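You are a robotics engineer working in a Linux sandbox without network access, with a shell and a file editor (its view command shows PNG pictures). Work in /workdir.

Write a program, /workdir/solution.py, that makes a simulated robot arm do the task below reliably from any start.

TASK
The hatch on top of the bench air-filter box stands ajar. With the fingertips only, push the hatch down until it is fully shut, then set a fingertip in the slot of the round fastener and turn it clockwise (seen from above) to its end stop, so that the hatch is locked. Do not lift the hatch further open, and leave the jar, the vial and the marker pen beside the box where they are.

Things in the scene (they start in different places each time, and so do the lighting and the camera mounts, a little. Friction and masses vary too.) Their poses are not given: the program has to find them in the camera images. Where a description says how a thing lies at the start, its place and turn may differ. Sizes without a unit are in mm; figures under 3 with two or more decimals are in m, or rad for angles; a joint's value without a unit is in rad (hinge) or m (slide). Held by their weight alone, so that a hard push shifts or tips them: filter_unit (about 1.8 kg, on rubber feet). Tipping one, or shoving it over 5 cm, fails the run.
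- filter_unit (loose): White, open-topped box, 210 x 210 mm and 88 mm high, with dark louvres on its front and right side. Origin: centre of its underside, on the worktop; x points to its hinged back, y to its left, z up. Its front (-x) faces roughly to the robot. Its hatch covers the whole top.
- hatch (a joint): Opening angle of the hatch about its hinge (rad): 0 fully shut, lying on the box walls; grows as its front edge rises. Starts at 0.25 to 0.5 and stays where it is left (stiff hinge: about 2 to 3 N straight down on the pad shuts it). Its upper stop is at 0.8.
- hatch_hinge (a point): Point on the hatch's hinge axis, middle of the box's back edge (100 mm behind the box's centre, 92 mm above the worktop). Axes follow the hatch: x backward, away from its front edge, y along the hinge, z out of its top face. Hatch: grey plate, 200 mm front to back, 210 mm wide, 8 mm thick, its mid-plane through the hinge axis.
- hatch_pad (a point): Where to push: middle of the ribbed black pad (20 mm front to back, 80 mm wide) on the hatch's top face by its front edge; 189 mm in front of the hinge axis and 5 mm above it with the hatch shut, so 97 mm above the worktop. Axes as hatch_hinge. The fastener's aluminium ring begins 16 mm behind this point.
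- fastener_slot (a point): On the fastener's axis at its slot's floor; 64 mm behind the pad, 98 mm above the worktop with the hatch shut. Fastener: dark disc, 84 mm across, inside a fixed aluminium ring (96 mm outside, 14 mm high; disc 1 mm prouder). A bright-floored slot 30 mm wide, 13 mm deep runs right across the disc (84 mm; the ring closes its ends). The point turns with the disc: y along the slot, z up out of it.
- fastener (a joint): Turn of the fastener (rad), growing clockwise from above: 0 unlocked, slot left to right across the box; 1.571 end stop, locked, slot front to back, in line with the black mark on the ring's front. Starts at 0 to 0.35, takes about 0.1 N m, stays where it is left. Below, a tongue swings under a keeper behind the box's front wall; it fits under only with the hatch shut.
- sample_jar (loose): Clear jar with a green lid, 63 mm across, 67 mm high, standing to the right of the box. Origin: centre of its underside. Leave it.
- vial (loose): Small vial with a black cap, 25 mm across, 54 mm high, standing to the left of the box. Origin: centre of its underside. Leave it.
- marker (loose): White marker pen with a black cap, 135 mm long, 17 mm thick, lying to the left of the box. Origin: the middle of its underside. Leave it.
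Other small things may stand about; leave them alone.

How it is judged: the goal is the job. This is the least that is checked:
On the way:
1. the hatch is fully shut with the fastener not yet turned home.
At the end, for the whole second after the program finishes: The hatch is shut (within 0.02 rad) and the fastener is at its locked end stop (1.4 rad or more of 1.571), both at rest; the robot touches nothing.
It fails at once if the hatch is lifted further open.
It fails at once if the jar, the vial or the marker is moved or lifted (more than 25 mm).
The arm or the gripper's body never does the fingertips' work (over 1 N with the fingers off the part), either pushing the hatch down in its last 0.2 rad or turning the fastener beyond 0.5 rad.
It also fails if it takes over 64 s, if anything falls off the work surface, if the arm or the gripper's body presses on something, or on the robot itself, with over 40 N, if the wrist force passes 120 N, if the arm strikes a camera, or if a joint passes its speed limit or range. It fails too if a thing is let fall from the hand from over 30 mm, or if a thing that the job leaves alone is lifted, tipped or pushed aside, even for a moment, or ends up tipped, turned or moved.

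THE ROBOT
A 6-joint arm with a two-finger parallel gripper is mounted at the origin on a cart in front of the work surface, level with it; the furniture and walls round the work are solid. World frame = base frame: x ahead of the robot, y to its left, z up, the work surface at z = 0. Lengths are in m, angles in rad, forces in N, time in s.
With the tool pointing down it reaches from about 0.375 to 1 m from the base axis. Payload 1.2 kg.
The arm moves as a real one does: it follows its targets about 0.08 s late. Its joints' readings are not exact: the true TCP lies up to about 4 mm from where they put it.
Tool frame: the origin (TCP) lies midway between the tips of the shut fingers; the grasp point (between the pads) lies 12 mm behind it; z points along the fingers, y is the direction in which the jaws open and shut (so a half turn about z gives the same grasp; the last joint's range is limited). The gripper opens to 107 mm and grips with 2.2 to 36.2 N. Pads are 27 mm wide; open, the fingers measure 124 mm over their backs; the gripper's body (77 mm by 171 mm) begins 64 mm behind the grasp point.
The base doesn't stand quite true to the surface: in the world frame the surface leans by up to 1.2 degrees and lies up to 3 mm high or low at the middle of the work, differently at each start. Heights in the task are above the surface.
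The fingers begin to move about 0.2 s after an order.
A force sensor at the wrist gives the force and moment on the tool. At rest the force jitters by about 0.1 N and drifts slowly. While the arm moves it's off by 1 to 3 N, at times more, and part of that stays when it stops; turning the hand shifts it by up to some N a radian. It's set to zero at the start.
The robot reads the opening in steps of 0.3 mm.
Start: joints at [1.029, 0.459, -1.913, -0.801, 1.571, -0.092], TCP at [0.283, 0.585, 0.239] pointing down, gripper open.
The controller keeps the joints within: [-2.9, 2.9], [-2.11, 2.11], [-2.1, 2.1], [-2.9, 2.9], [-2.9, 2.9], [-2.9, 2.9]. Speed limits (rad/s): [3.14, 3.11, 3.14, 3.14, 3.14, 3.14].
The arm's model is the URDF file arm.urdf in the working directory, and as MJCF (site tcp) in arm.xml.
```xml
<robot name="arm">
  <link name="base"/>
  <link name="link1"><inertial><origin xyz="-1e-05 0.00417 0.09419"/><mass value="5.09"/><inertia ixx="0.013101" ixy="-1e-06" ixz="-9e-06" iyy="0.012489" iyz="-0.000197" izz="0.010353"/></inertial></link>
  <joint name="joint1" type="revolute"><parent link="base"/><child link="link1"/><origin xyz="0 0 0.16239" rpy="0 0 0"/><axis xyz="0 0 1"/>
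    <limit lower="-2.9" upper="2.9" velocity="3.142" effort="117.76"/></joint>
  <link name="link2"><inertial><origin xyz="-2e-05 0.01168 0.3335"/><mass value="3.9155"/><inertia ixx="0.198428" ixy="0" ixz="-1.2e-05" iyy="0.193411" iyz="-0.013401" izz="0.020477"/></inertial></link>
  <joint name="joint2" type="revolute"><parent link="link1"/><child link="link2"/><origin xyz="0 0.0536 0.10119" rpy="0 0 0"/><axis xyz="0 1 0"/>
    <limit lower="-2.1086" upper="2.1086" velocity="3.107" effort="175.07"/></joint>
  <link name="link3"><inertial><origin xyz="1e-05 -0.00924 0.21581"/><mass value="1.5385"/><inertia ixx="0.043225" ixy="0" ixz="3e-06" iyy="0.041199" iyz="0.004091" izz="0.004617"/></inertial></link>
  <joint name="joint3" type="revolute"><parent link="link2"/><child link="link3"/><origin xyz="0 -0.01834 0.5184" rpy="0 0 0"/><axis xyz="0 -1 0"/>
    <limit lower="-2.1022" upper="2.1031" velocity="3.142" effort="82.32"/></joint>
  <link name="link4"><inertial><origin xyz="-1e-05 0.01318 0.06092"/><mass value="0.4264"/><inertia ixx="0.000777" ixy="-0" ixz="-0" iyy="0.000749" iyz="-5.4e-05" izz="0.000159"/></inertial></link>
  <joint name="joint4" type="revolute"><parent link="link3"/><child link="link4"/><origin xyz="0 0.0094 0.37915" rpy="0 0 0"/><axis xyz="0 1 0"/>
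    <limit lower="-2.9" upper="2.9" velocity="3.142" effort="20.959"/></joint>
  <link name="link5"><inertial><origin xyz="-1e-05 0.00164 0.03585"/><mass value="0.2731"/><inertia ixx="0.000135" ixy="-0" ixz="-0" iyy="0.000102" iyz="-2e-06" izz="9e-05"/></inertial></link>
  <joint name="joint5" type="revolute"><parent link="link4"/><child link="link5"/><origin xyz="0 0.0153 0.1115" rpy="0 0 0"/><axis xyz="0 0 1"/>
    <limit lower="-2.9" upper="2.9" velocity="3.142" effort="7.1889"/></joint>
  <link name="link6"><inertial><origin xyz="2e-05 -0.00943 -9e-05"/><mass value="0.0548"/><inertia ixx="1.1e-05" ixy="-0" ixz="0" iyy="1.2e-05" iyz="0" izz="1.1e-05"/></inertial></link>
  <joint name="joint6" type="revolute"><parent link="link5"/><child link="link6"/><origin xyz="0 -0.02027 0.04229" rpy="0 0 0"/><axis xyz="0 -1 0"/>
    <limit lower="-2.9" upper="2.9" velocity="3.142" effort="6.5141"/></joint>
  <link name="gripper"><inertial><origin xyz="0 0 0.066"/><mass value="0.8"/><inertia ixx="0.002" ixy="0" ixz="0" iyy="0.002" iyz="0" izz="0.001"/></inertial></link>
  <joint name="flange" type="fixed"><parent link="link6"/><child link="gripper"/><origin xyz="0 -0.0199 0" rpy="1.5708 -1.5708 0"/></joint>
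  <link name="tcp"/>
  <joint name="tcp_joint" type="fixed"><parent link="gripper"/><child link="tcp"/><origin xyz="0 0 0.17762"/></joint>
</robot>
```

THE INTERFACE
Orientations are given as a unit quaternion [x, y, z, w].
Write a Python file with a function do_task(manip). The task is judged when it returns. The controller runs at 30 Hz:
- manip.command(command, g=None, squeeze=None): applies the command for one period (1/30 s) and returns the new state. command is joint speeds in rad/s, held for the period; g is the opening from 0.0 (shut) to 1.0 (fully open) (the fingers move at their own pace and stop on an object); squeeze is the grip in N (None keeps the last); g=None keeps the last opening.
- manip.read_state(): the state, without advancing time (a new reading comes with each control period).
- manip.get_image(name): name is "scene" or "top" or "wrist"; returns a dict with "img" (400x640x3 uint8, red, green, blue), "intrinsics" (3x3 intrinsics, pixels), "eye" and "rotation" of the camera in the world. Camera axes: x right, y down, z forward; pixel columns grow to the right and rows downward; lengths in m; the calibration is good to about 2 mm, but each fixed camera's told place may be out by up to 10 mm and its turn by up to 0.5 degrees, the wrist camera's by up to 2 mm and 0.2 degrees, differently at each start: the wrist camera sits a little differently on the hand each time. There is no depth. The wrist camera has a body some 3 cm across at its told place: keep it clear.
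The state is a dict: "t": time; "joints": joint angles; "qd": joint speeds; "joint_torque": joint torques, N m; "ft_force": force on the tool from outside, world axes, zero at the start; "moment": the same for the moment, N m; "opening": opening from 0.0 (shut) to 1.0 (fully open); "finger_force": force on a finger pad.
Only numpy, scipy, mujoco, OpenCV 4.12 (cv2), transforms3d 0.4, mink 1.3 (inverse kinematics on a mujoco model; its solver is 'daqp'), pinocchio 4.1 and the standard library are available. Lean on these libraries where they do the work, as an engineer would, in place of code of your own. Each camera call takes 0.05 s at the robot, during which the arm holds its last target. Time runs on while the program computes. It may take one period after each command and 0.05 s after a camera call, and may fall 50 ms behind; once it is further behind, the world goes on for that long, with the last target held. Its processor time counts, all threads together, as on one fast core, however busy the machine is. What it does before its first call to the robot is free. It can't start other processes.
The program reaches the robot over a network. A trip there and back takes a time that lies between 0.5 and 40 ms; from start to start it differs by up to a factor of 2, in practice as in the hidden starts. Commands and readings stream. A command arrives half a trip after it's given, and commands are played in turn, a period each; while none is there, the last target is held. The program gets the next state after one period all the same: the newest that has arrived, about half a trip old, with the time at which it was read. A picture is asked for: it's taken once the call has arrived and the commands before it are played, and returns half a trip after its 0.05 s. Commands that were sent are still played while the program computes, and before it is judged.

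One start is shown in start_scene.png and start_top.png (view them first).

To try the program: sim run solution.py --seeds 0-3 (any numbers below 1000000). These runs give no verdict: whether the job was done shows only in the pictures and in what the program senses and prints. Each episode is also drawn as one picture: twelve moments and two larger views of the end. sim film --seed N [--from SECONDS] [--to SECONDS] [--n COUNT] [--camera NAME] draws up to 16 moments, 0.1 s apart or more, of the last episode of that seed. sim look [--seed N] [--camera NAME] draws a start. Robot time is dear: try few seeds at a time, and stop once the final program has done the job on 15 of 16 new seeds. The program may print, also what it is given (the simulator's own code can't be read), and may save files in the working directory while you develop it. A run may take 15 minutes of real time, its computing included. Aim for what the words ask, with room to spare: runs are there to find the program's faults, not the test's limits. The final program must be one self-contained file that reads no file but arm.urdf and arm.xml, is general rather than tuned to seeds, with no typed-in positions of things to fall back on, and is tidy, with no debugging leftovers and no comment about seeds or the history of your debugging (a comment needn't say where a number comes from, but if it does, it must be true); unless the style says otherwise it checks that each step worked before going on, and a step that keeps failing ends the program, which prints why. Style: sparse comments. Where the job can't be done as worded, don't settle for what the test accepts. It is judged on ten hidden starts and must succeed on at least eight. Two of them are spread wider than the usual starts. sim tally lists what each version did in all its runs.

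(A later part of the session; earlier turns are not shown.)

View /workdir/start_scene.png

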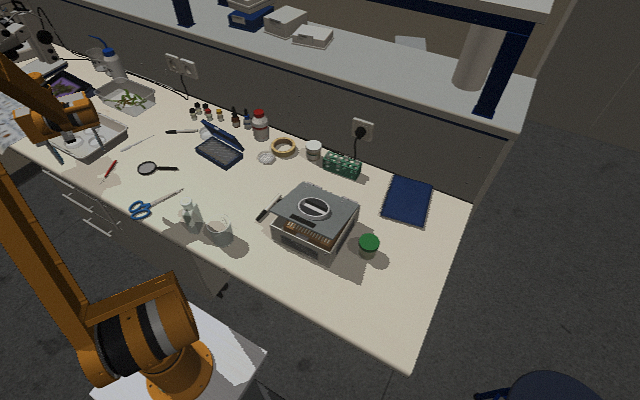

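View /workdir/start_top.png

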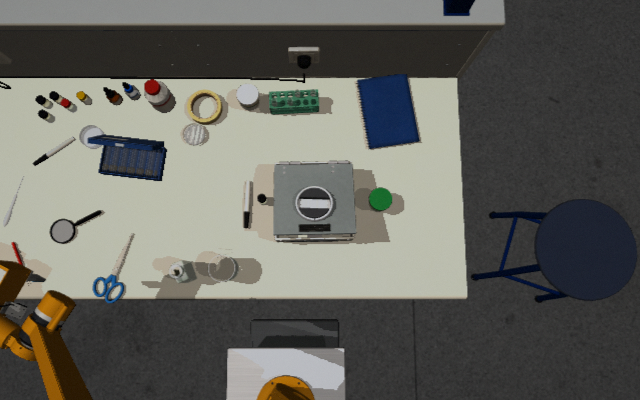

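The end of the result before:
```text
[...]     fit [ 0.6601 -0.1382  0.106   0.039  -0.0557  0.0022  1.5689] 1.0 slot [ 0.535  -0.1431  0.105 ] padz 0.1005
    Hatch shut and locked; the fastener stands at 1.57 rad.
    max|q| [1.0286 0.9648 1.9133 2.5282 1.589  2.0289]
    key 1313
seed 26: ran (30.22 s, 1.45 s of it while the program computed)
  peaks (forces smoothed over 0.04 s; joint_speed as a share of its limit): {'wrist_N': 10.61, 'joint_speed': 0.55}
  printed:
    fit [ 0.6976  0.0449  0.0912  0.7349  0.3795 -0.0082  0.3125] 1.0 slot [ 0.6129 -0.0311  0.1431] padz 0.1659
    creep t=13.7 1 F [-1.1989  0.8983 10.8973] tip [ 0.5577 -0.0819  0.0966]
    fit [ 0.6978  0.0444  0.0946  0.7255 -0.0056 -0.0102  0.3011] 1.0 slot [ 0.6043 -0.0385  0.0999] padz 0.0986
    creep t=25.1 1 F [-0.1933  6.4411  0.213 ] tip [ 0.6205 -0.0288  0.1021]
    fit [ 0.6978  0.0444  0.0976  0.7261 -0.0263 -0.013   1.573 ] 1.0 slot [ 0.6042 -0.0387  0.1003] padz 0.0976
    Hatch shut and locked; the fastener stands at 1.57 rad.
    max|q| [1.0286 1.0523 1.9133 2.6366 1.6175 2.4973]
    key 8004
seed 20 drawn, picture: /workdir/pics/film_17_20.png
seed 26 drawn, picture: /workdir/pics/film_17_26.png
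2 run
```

```bash
cd /workdir; cat solution.py; sim run solution.py --seeds 1000-1007
```

```text
"""Push the filter box's hatch shut, then lock its quarter-turn fastener."""
from typing import NamedTuple

import cv2
import mink
import mujoco
import numpy as np
from scipy.ndimage import map_coordinates
from scipy.optimize import least_squares
from scipy.spatial.transform import Rotation

DT = 1 / 30
UP = np.array([0.0, 0.0, 1.0])
GOOD_FIT = 0.78

# Hatch geometry, in the hinge's frame.
HINGE_HEIGHT = 0.092
PAD = np.array([-0.189, 0.0, 0.005])
PAD_HALF = (0.010, 0.040)
SLOT = np.array([-0.125, 0.0, 0.006])
SLOT_HALF_WIDTH, SLOT_DEPTH = 0.015, 0.013
DISC_RADIUS, RING_RADIUS = 0.042, 0.048
LOCKED = np.pi / 2

TIP_HALF = np.array([0.009, 0.013, 0.0])  # shut fingertips, across and along the slot
FLOOR_GAP = 0.0045
CRANK = 0.033  # how far along the slot the fingertip's outer edge bears
SPIRAL = 0.0025  # its inward slide per radian, so that friction on the wall helps the turn
LEAD = 0.2  # the hand turns this far ahead of the slot, so that only that edge bears


class StepFailed(Exception):
    pass


def rot(axes, angles):
    return Rotation.from_euler(axes, angles).as_matrix()


class Hatch(NamedTuple):
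    """The hinge's pose in the world, and the fastener's turn."""
    x: float
    y: float
    z: float
    yaw: float
    angle: float
    roll: float
    turn: float

    @property
    def axes(self):
        return rot("ZXY", [self.yaw, self.roll, self.angle])

    def point(self, local):
        return np.asarray(local) @ self.axes.T + self[:3]

    def local(self, point):
        return (point - self[:3]) @ self.axes


# ---------------------------------------------------------------- vision

class View:
    def __init__(self, shot):
        grey = cv2.cvtColor(shot["img"], cv2.COLOR_RGB2GRAY).astype(np.float32)
        self.grey = cv2.GaussianBlur(grey, (0, 0), 0.7)
        self.intrinsics = np.asarray(shot["intrinsics"])
        self.eye = np.asarray(shot["eye"])
        self.axes = Rotation.from_quat(shot["rotation"]).as_matrix()

    def project(self, points):
        rays = (points - self.eye) @ self.axes @ self.intrinsics.T
        return rays[..., :2] / rays[..., 2:]

    def sample(self, points):
        pixels = self.project(points)
        return map_coordinates(self.grey, [pixels[..., 1], pixels[..., 0]], order=1, mode="nearest")


def hatch_template(yaw, angle, turn, cell):
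    """The shades round the fastener as seen from straight above."""
    span = np.arange(-round(0.08 / cell), round(0.08 / cell) + 1) * cell
    wx, wy = np.meshgrid(span, span, indexing="ij")
    x = (wx * np.cos(yaw) + wy * np.sin(yaw)) / np.cos(angle)
    y = wy * np.cos(yaw) - wx * np.sin(yaw)
    radius = np.hypot(x, y)
    from_pad = x - (PAD[0] - SLOT[0]) + SLOT_DEPTH * np.tan(angle)
    shade = np.full(x.shape, 100, np.float32)
    shade[radius < RING_RADIUS] = 145
    shade[(radius < DISC_RADIUS) & (abs(x * np.cos(turn) - y * np.sin(turn)) > 0.8 * SLOT_HALF_WIDTH)] = 45
    shade[(abs(from_pad) < PAD_HALF[0]) & (abs(y) < PAD_HALF[1])] = 22
    mask = (from_pad > -PAD_HALF[0]) & (x < 0.07) & (abs(y) < 0.07)
    return np.log(cv2.GaussianBlur(shade, (0, 0), 0.8) + 10), mask.astype(np.uint8)


def search_hatch(view):
    """Rough pose of the hatch anywhere within reach, and how well it matched."""
    cell, angle = 0.004, 0.38
    level = Hatch(0, 0, HINGE_HEIGHT, 0, angle, 0, 0).point(SLOT + SLOT_DEPTH * UP)[2]
    grid = np.stack(np.meshgrid(np.arange(0.25, 0.95, cell), np.arange(-0.6, 0.6, cell), level,
                                indexing="ij"), -1)[:, :, 0]
    plan = np.log(view.sample(grid) + 10)
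    best, best_score = None, -1.0
    for yaw in np.arange(-1.2, 1.21, 0.1):
        for slant in (0.35, 0.6):
            for turn in (0.06, 0.28):
                shade, mask = hatch_template(yaw, slant, turn, cell)
                scores = cv2.matchTemplate(plan, shade, cv2.TM_CCOEFF_NORMED, mask=mask)
                scores[~(abs(scores) <= 1)] = 0
                i, j = np.unravel_index(scores.argmax(), scores.shape)
                if scores[i, j] > best_score:
                    hatch = Hatch(0, 0, HINGE_HEIGHT, yaw, angle, 0, turn)
                    shift = grid[i + len(shade) // 2, j + len(shade) // 2] - hatch.point(SLOT + SLOT_DEPTH * UP)
                    best, best_score = hatch._replace(x=shift[0], y=shift[1]), scores[i, j]
    return best, best_score


def hatch_edges(turn, eye):
    """Points and dark-to-bright normals in the hinge's frame: 44 each on the disc's rim, the slot and the pad."""
    spin = rot("z", -turn)
    eye_across = (eye - SLOT) @ spin[:, 0]
    rim, slot, pad = [], [], []
    for side in (-1, 1):
        for a in np.linspace(-1.05, 1.05, 22):
            normal = side * np.array([np.cos(a), np.sin(a), 0])
            rim.append((DISC_RADIUS * normal + SLOT_DEPTH * UP, normal))
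        # A slot wall that faces the camera is dark almost down to the floor.
        level = 0.0015 if side * eye_across < SLOT_HALF_WIDTH else SLOT_DEPTH
        slot += [([side * SLOT_HALF_WIDTH, y, level], [-side, 0, 0]) for y in np.linspace(-0.03, 0.03, 22)]
        pad += [([side * PAD_HALF[0], y, 0], [side, 0, 0]) for y in np.linspace(-0.036, 0.036, 14)]
        pad += [([x, side * PAD_HALF[1], 0], [0, side, 0]) for x in np.linspace(-0.007, 0.007, 8)]
    disc, pad = np.array(rim + slot) @ spin.T, np.array(pad)
    return np.vstack([disc[:, 0] + SLOT, pad[:, 0] + PAD]), np.vstack([disc[:, 1], pad[:, 1]])


def edge_rays(view, hatch, reach):
    """Sight lines to the strongest image edge near each model point, and which of them are distinct."""
    points, normals = hatch_edges(hatch.turn, hatch.local(view.eye))
    offsets = np.arange(-reach - 0.001, reach + 0.001, 0.0002)
    lines = hatch.point(points[:, None] + offsets[:, None] * normals[:, None])
    shade = np.sqrt(view.sample(lines))
    rise = shade[:, 10:] - shade[:, :-10]
    return lines[np.arange(len(lines)), rise.argmax(axis=1) + 5] - view.eye, rise.max(axis=1) > 0.6


def fit_hatch(view, prior, spread):
    """Fit the outlines to the image; returns the pose and the share of points that agree on the worst outline."""
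    def misses(values, rays):
        hatch = Hatch(*values)
        eye, rays = hatch.local(view.eye), rays @ hatch.axes
        points, normals = hatch_edges(hatch.turn, eye)
        seen = eye + rays * (points[:, 2:] - eye[2]) / rays[:, 2:]
        return np.sum((seen - points) * normals, axis=1)

    def residuals(values, rays, weights):
        return np.r_[weights * misses(values, rays) / 0.001, (values - prior) / spread]

    values = np.array(prior)
    for reach in (0.012, 0.010, 0.007, 0.005, 0.003, 0.002, 0.002):
        rays, distinct = edge_rays(view, Hatch(*values), reach)
        weights = distinct
        for _ in range(2):
            values = least_squares(residuals, values, args=(rays, weights), x_scale=spread, max_nfev=4).x
            weights = distinct / np.hypot(1, 4 * misses(values, rays) / reach)
    agree = distinct & (abs(misses(values, rays)) < 0.0015)
    return Hatch(*values), agree.reshape(3, -1).mean(axis=1).min()


def search_turn(view, hatch):
    """The fastener's rough turn: the direction of the brightest band across the disc."""
    turns = np.arange(-0.4, 2.0, 0.04)
    band = np.array([[x, y, SLOT_DEPTH / 2] for x in np.linspace(-0.013, 0.013, 9)
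                     for y in np.linspace(-0.034, 0.034, 21)])
    shades = [np.log(view.sample(hatch.point(band @ rot("z", turn) + SLOT)) + 10).mean() for turn in turns]
    return turns[np.argmax(shades)]


# ---------------------------------------------------------------- motion

def ease(s):
    return s ** 3 * (10 - 15 * s + 6 * s * s)


def tool_axes(place, heading, lean=0.0):
    """Fingers down with tool x along `heading`, their tips leant away from the base."""
    bearing = np.arctan2(place[1], place[0])
    return rot("ZYZ", [bearing, -lean, heading - bearing]) @ np.diag([1.0, -1.0, -1.0])


class Arm:
    def __init__(self, manip):
        self.model = mujoco.MjModel.from_xml_path("arm.xml")
        self.config = mink.Configuration(self.model)
        self.task = mink.FrameTask("tcp", "site", position_cost=1.0, orientation_cost=0.3)
        self.limits = [mink.ConfigurationLimit(self.model, min_distance_from_limits=0.04)]
        self.manip = manip
        self.state = manip.read_state()
        self.target = np.array(self.state["joints"], float)
        self.free_readings = []
        self.tare()
        place, axes = self.pose()
        wrist = View(manip.get_image("wrist"))
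        self.camera_place, self.camera_axes = (wrist.eye - place) @ axes, axes.T @ wrist.axes

    def pose(self, joints=None):
        self.config.update(self.target if joints is None else np.asarray(joints))
        site = self.config.data.site("tcp")
        return site.xpos.copy(), site.xmat.reshape(3, 3).copy()

    @property
    def tip(self):
        return self.pose(self.state["joints"])[0]

    @property
    def force(self):
        axes, reading = self.free_readings[-1]
        return self.state["ft_force"] - reading - (self.pose(self.state["joints"])[1] - axes) @ self.bias

    def tare(self):
        """Zero the force in free air, and estimate the part of the sensor's bias that turns with the hand."""
        self.rest(0.4)
        self.free_readings.append((self.pose()[1], np.array(self.state["ft_force"])))
        axes, readings = map(np.array, zip(*self.free_readings))
        self.bias = np.linalg.lstsq(np.vstack(axes - axes.mean(axis=0)),
                                    np.hstack(readings - readings.mean(axis=0)), rcond=0.1)[0]

    def solve(self, place, axes, guess=None):
        self.config.update(self.target if guess is None else guess)
        self.task.set_target(mink.SE3.from_rotation_and_translation(mink.SO3.from_matrix(axes), place))
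        for _ in range(60):
            if np.linalg.norm(self.task.compute_error(self.config)) < 2e-5:
                return self.config.q
            speed = mink.solve_ik(self.config, [self.task], 1.0, "daqp", damping=1e-6, limits=self.limits)
            self.config.integrate_inplace(speed, 0.3 / max(0.3, abs(speed).max()))
        raise StepFailed(f"the arm cannot reach {np.round(place, 3)}")

    def step(self, joints, opening=None):
        speed = (joints - self.target) / DT
        speed /= max(1.0, abs(speed).max() / 2.0)
        self.state = self.manip.command(speed, g=opening)
        self.target = self.target + speed * DT

    def rest(self, seconds):
        for _ in range(round(seconds / DT)):
            self.step(self.target)

    def move_joints(self, goal, speed=0.8):
        start = self.target
        count = int(max(0.6, abs(goal - start).max() / speed) / DT)
        for s in ease(np.arange(1, count + 1) / count):
            self.step(start + s * (goal - start))

    def follow(self, path, start, end, seconds, limit=np.inf):
        """Run along path(start..end); returns False if cut short by a force above `limit`."""
        count = int(max(0.6, seconds) / DT)
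        for s in ease(np.arange(1, count + 1) / count):
            self.step(self.solve(*path(start + s * (end - start))))
            if np.linalg.norm(self.force) > limit:
                return False
        return True

    def move(self, place, axes, speed=0.12, limit=np.inf):
        start, start_axes = self.pose()
        swing = Rotation.from_matrix(axes @ start_axes.T).as_rotvec()

        def line(s):
            return start + s * (place - start), Rotation.from_rotvec(s * swing).as_matrix() @ start_axes

        return self.follow(line, 0, 1, max(np.linalg.norm(place - start) / speed, np.linalg.norm(swing) / 0.9), limit)

    def lift(self, height, speed=0.12):
        place, axes = self.pose()
        self.move(place + height * UP, axes, speed)

    def creep(self, path, start, end, rate, direction, rise):
        """Creep along the path; returns True once the force along `direction` holds `rise` above its running level."""
        loads = []
        for value in np.linspace(start, end, int(abs(end - start) / rate / DT)):
            self.step(self.solve(*path(value)))
            loads.append(self.force @ direction)
            if np.mean(loads[-3:]) > np.median(loads) + rise:
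                self.rest(0.3)
                if self.force @ direction > np.median(loads) + rise:
                    return True
        return False


# ---------------------------------------------------------------- task

class Job:
    def __init__(self, manip):
        self.manip = manip
        self.arm = Arm(manip)
        self.hatch = self.find_box()
        self.pad_height = None
        # Of the two equivalent hand turns, take the one that leaves the last joint room for the quarter turn.
        x, y, _ = self.hatch.point(SLOT)
        self.hand_turn = np.pi / 2 if self.hatch.yaw - np.arctan2(y, x) > 0.8 else -np.pi / 2

    def find_box(self):
        for _ in range(3):
            hatch, score = search_hatch(View(self.manip.get_image("top")))
            if score > 0.65:
                return hatch
        raise StepFailed("the top camera does not show the hatch")

    def viewpoint(self, distance, far_lean, twist=0.0):
        """The tool pose that puts the fastener in the wrist image, clear of the fingers."""
        centre = self.hatch.point(SLOT)
        # Far out, leaning keeps joint 4 within its range; close in, it would run joint 3 out of range.
        lean = far_lean * np.interp(np.hypot(*centre[:2]), [0.4, 0.66], [0.2, 1.0])
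        axes = tool_axes(centre, self.hatch.yaw + self.hand_turn + twist, lean)
        sight = self.arm.camera_place + distance * self.arm.camera_axes @ [0, -0.17, 1]
        return centre - axes @ sight, axes

    def approach(self):
        """Fold the wrist inwards on the way, as only then can the fingers point down this near the base."""
        arm = self.arm
        arm.step(arm.target, opening=0.0)
        arm.lift(0.12)
        place, axes = self.viewpoint(0.33, 0.4)
        folded = np.array([np.arctan2(place[1], place[0]), 0.5, -1.5, 2.3, -np.pi / 2, self.hand_turn])
        arm.move_joints(arm.solve(place, axes, folded))

    def inspect(self, shut):
        """Measure the hatch and the fastener with the wrist camera."""
        distance, far_lean = (0.25, 0.15) if shut else (0.29, 0.3)
        spread = np.array([0.03, 0.03, 0.004, 0.2, 0.2, 0.012, 0.3])
        for twist in (0.0, -0.3, 0.3):
            self.arm.move(*self.viewpoint(distance, far_lean, twist))
            self.arm.tare()
            view = View(self.manip.get_image("wrist"))
            guess = self.hatch
            if shut:
                guess = guess._replace(turn=search_turn(view, guess))
            hatch, agreement = fit_hatch(view, guess, spread)
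            if agreement < GOOD_FIT:
                hatch, agreement = fit_hatch(view, search_hatch(view)[0], spread)
            if agreement >= GOOD_FIT:
                self.hatch = hatch
                return
        raise StepFailed("the wrist camera cannot make out the fastener and the pad")

    def shut_hatch(self):
        """Push the pad along its arc to a hard stop; returns what went wrong, if anything."""
        arm, hatch = self.arm, self.hatch

        def arc(angle):
            pad = hatch._replace(angle=angle).point(PAD)
            return pad, tool_axes(pad, hatch.yaw + self.hand_turn, lean=0.25 * angle)

        above, near = max(hatch.angle, 0) + 0.14, 0.06
        arm.move(*arc(above))
        arm.tare()
        stopped = (arm.follow(arc, above, near, (above - near) / 0.2, limit=15)
                   and arm.creep(arc, near, -0.08, 0.03, UP, rise=7))
        self.pad_height = arm.tip[2]
        arm.lift(0.04, speed=0.06)
        if stopped:
            self.hatch = hatch._replace(angle=0)
        self.inspect(shut=stopped)
        if not stopped:
            return "the hatch did not come to a firm stop on the box"
        if self.hatch.angle > 0.045:
            return "the hatch still looks open"
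        return None

    def lock_fastener(self):
        """Crank the slot's left end round to the stop; returns what went wrong, if anything."""
        arm, hatch = self.arm, self.hatch
        pivot = np.r_[hatch.point(SLOT)[:2], self.pad_height + SLOT[2] - PAD[2] + FLOOR_GAP]

        def in_slot(turn, across, lead):
            edge = pivot + rot("z", hatch.yaw - turn) @ [across, CRANK - SPIRAL * turn, 0]
            yaw = hatch.yaw - turn - lead
            return edge - rot("z", yaw) @ TIP_HALF, tool_axes(pivot, yaw + self.hand_turn)

        def centred(turn):
            return in_slot(turn, TIP_HALF[0], 0)

        def bearing(turn):
            return in_slot(turn, SLOT_HALF_WIDTH, LEAD)

        def crank():
            near = LOCKED - 0.15
            start = min(hatch.turn - 0.05, near)
            if not (arm.move(*bearing(start), limit=12)
                    and arm.follow(bearing, start, near, (near - start) / 0.35, limit=12)):
                return "the fastener jammed"
            resistance = -rot("z", hatch.yaw - LOCKED)[:, 0]
            # With the fastener nearly home already, the fingertip has yet to take up its friction.
            rise = 2 if hatch.turn < near - 0.15 else 5
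            arm.creep(bearing, near, LOCKED + 0.22, 0.08, resistance, rise)
            return None

        place, axes = centred(hatch.turn)
        arm.move(place + 0.02 * UP, axes)
        arm.tare()
        if arm.move(place, axes, speed=0.012, limit=6):
            fault = crank()
            swept = Rotation.from_matrix(arm.pose()[1] @ axes.T).magnitude()
            arm.move(*centred(np.clip(hatch.turn + swept - LEAD, hatch.turn, LOCKED)))
        else:
            fault = "the fingertips did not enter the slot"
        arm.lift(0.04, speed=0.05)
        self.inspect(shut=True)
        if self.hatch.turn > LOCKED - 0.05:
            return None
        return fault or f"the fastener stands at only {self.hatch.turn:.2f} rad"


def do_task(manip):
    try:
        job = Job(manip)
        job.approach()
        job.inspect(shut=False)
        for _ in range(3):
            fault = job.shut_hatch() or job.lock_fastener()
            if fault is None:
                print(f"Hatch shut and locked; the fastener stands at {job.hatch.turn:.2f} rad.")
                return
            print(f"Attempt failed: {fault}.")
            if job.arm.state["t"] > 40:
                break
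        raise StepFailed(fault)
    except StepFailed as error:
        print(f"Giving up: {error}.")
seed 1000: ran (30.28 s, 1.43 s of it while the program computed)
  peaks (forces smoothed over 0.04 s; joint_speed as a share of its limit): {'wrist_N': 10.81, 'joint_speed': 0.5}
  printed:
    Hatch shut and locked; the fastener stands at 1.57 rad.
seed 1001: ran (30.06 s, 1.37 s of it while the program computed)
  peaks (forces smoothed over 0.04 s; joint_speed as a share of its limit): {'wrist_N': 10.68, 'joint_speed': 0.52}
  printed:
    Hatch shut and locked; the fastener stands at 1.57 rad.
seed 1002: ran (30.11 s, 1.29 s of it while the program computed)
  peaks (forces smoothed over 0.04 s; joint_speed as a share of its limit): {'wrist_N': 11.2, 'joint_speed': 0.5}
  printed:
    Hatch shut and locked; the fastener stands at 1.57 rad.
seed 1003: ran (30.67 s, 1.3 s of it while the program computed)
  peaks (forces smoothed over 0.04 s; joint_speed as a share of its limit): {'wrist_N': 11.34, 'joint_speed': 0.52}
  printed:
    Hatch shut and locked; the fastener stands at 1.57 rad.
seed 1004: ran (30.92 s, 1.18 s of it while the program computed)
  peaks (forces smoothed over 0.04 s; joint_speed as a share of its limit): {'wrist_N': 11.31, 'joint_speed': 0.51}
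  printed:
    Hatch shut and locked; the fastener stands at 1.57 rad.
seed 1005: ran (29.76 s, 1.34 s of it while the program computed)
  peaks (forces smoothed over 0.04 s; joint_speed as a share of its limit): {'wrist_N': 10.66, 'joint_speed': 0.5}
  printed:
    Hatch shut and locked; the fastener stands at 1.57 rad.
seed 1006: ran (29.04 s, 1.43 s of it while the program computed)
  peaks (forces smoothed over 0.04 s; joint_speed as a share of its limit): {'wrist_N': 11.34, 'joint_speed': 0.49}
  printed:
    Hatch shut and locked; the fastener stands at 1.57 rad.
seed 1007: ran (30.27 s, 1.4 s of it while the program computed)
  peaks (forces smoothed over 0.04 s; joint_speed as a share of its limit): {'wrist_N': 11.35, 'joint_speed': 0.49}
  printed:
    Hatch shut and locked; the fastener stands at 1.57 rad.
seed 1000 drawn, picture: /workdir/pics/film_25_1000.png
seed 1001 drawn, picture: /workdir/pics/film_25_1001.png
seed 1002 drawn, picture: /workdir/pics/film_25_1002.png
seed 1003 drawn, picture: /workdir/pics/film_25_1003.png
seed 1004 drawn, picture: /workdir/pics/film_25_1004.png
seed 1005 drawn, picture: /workdir/pics/film_25_1005.png
seed 1006 drawn, picture: /workdir/pics/film_25_1006.png
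seed 1007 drawn, picture: /workdir/pics/film_25_1007.png
8 run
```

```bash
cd /workdir; sim run solution.py --seeds 1008-1015 | grep -v drawn; sim tally; python3 -c "
import cv2,numpy as np,glob
T=[];S=[]
for s in range(1000,1016):
    f=cv2.imread(glob.glob(f'pics/film_*_{s}.png')[0])
    T.append(cv2.resize(f[675:,:600],(440,330),interpolation=cv2.INTER_AREA))
    S.append(cv2.resize(np.hstack([f[70:170,90:210],f[520:620,990:1110]]),None,fx=2,fy=2,interpolation=cv2.INTER_CUBIC))
for n,I in (('m',T),('m2',S)): cv2.imwrite(n+'.png',np.vstack([np.hstack(I[i:i+4]) for i in range(0,16,4)]))"
```

View /workdir/m.png

View /workdir/m2.png

```text
seed 1008: ran (30.57 s, 1.33 s of it while the program computed)
  peaks (forces smoothed over 0.04 s; joint_speed as a share of its limit): {'wrist_N': 11.54, 'joint_speed': 0.52}
  printed:
    Hatch shut and locked; the fastener stands at 1.57 rad.
seed 1009: ran (30.88 s, 1.35 s of it while the program computed)
  peaks (forces smoothed over 0.04 s; joint_speed as a share of its limit): {'wrist_N': 10.83, 'joint_speed': 0.5}
  printed:
    Hatch shut and locked; the fastener stands at 1.57 rad.
seed 1010: ran (30.43 s, 1.27 s of it while the program computed)
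  peaks (forces smoothed over 0.04 s; joint_speed as a share of its limit): {'wrist_N': 11.02, 'joint_speed': 0.5}
  printed:
    Hatch shut and locked; the fastener stands at 1.57 rad.
seed 1011: ran (30.39 s, 1.32 s of it while the program computed)
  peaks (forces smoothed over 0.04 s; joint_speed as a share of its limit): {'wrist_N': 10.48, 'joint_speed': 0.5}
  printed:
    Hatch shut and locked; the fastener stands at 1.57 rad.
seed 1012: ran (30.43 s, 1.23 s of it while the program computed)
  peaks (forces smoothed over 0.04 s; joint_speed as a share of its limit): {'wrist_N': 10.57, 'joint_speed': 0.52}
  printed:
    Hatch shut and locked; the fastener stands at 1.57 rad.
seed 1013: ran (30.2 s, 1.36 s of it while the program computed)
  peaks (forces smoothed over 0.04 s; joint_speed as a share of its limit): {'wrist_N': 11.32, 'joint_speed': 0.51}
  printed:
    Hatch shut and locked; the fastener stands at 1.57 rad.
seed 1014: ran (30.65 s, 1.45 s of it while the program computed)
  peaks (forces smoothed over 0.04 s; joint_speed as a share of its limit): {'wrist_N': 11.81, 'joint_speed': 0.51}
  printed:
    Hatch shut and locked; the fastener stands at 1.57 rad.
seed 1015: ran (31.17 s, 1.33 s of it while the program computed)
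  peaks (forces smoothed over 0.04 s; joint_speed as a share of its limit): {'wrist_N': 11.16, 'joint_speed': 0.51}
  printed:
    Hatch shut and locked; the fastener stands at 1.57 rad.
8 run
version 1, probe.py: 4 runs, on seeds 0-3; peak wrist force 0 N, highest fall 0 mm, largest shift of a thing to be left alone 0 mm
version 2, probe.py: 1 runs, on seeds 0; peak wrist force 1 N, highest fall 0 mm, largest shift of a thing to be left alone 0 mm
version 3, dev.py: 2 runs, on seeds 0-1; peak wrist force 12 N, highest fall 0 mm, largest shift of a thing to be left alone 0 mm
version 4, dev.py: 4 runs, on seeds 23-26; peak wrist force 12 N, highest fall 0 mm, largest shift of a thing to be left alone 0 mm
version 5, dev.py: 4 runs, on seeds 23,25-26,28; peak wrist force 12 N, highest fall 0 mm, largest shift of a thing to be left alone 0 mm
version 6, dev.py: 2 runs, on seeds 20,26; peak wrist force 14 N, highest fall 0 mm, largest shift of a thing to be left alone 0 mm
version 7, solution.py as it stands: 16 runs, on seeds 1000-1015; peak wrist force 12 N, highest fall 0 mm, largest shift of a thing to be left alone 0 mm
```

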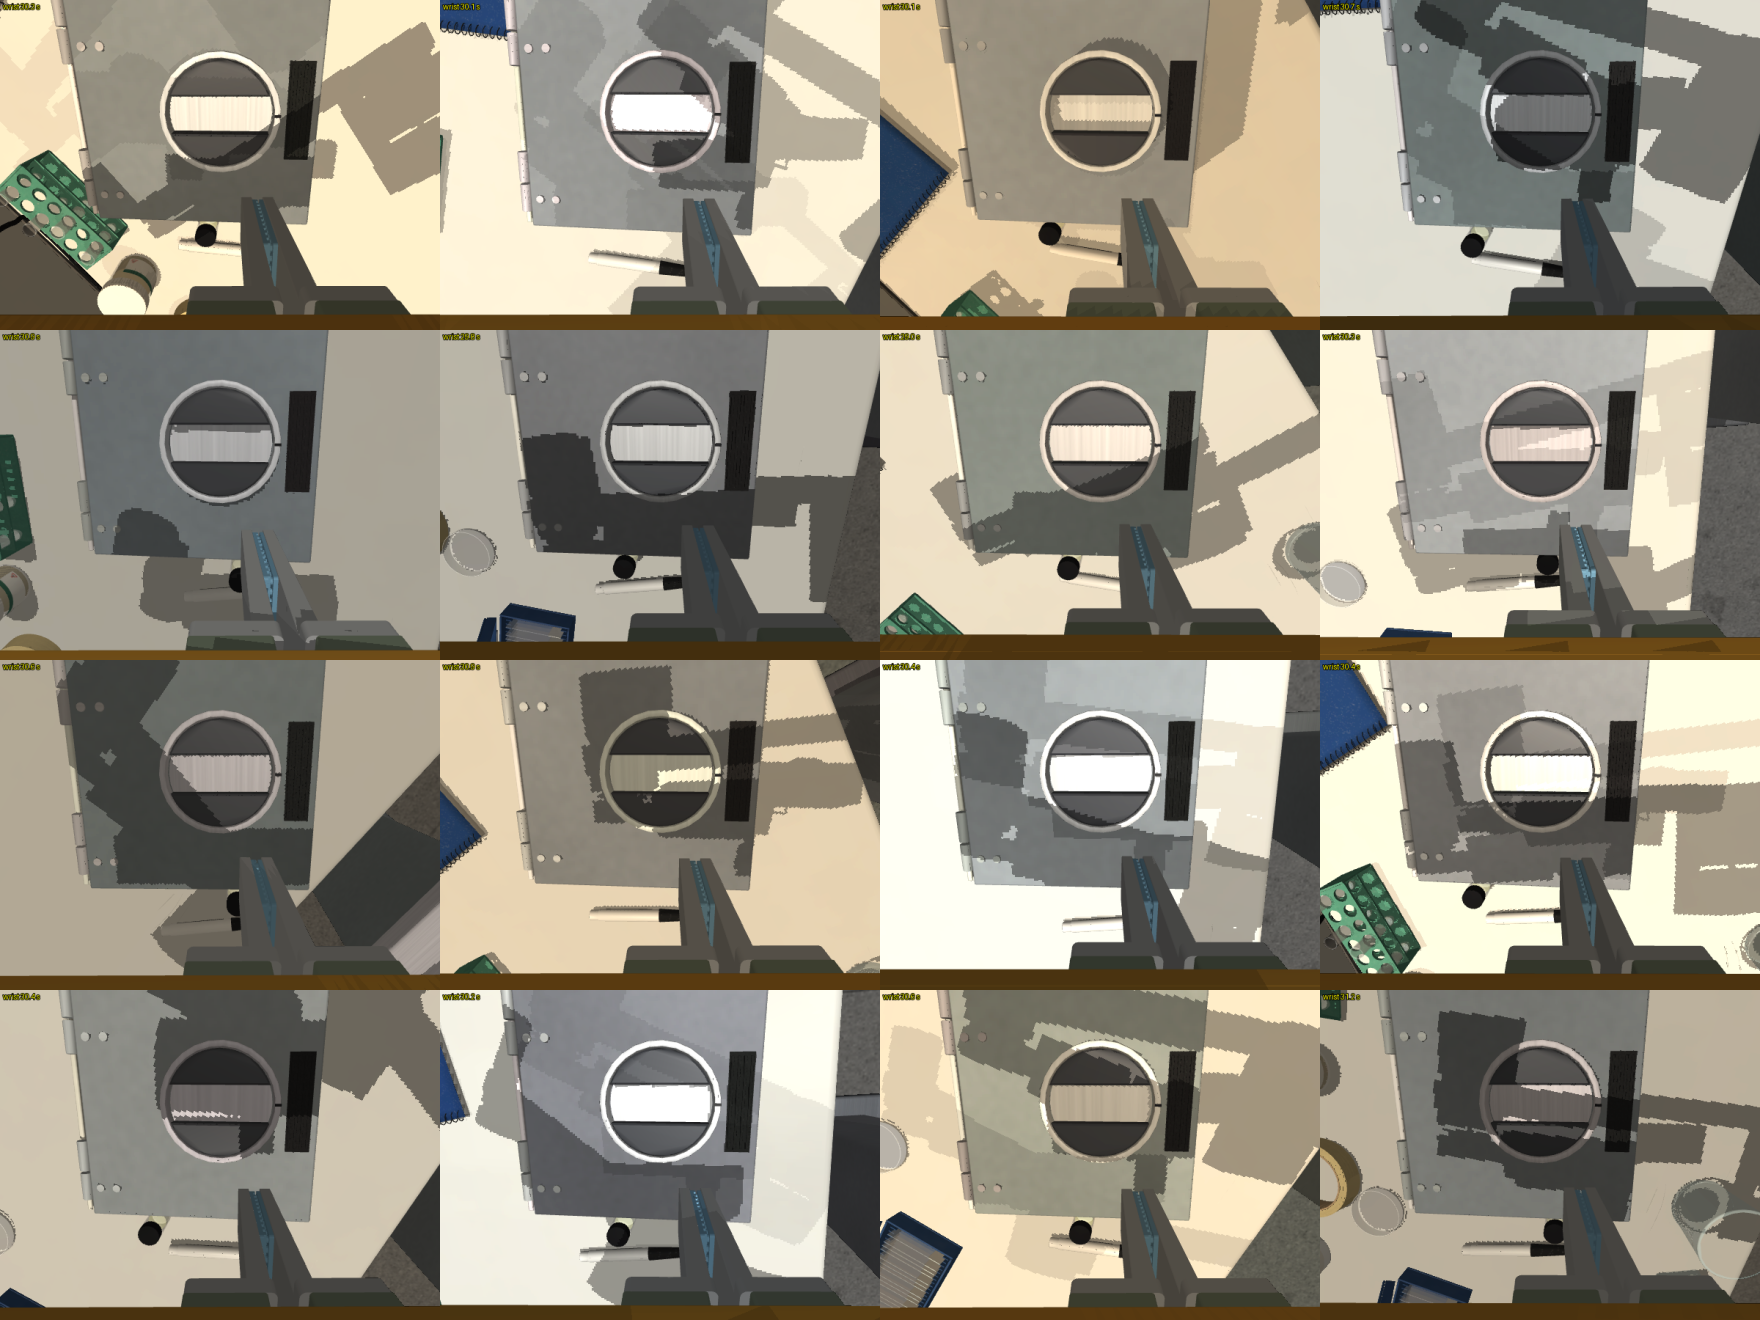

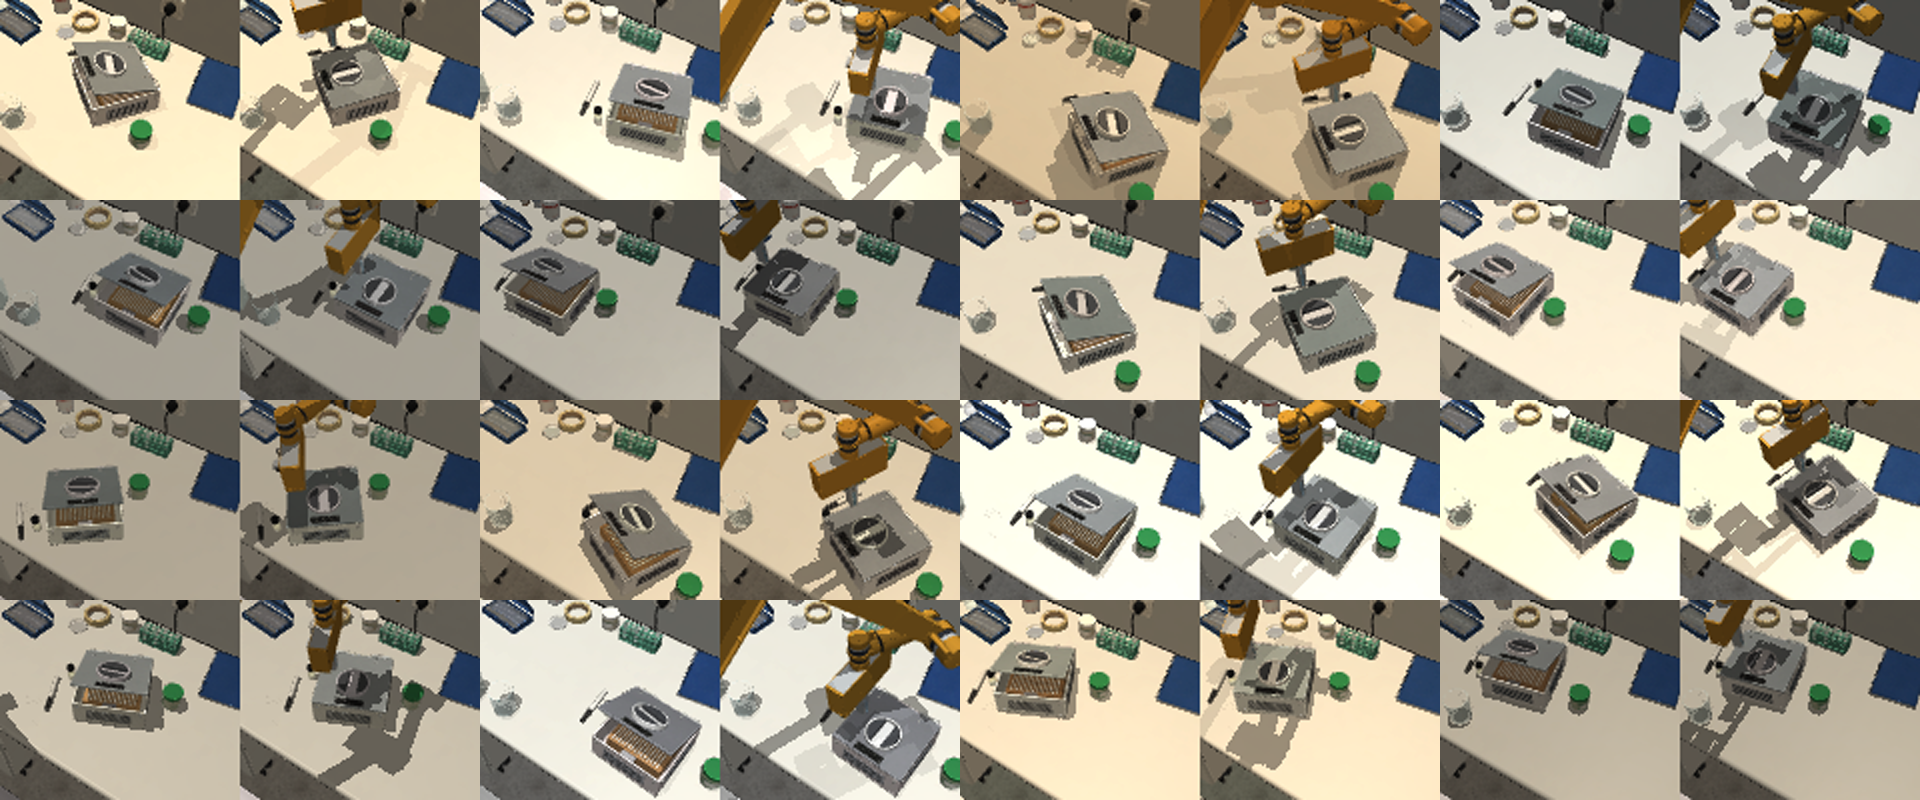

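```bash
cd /workdir; rm -rf a.py base.py dev.py ov.py plot.py probe.py sweep.py tail.py m.png m2.png data __pycache__; ls
```

```text
arm.urdf
arm.xml
pics
solution.py
start_scene.png
start_top.png
```

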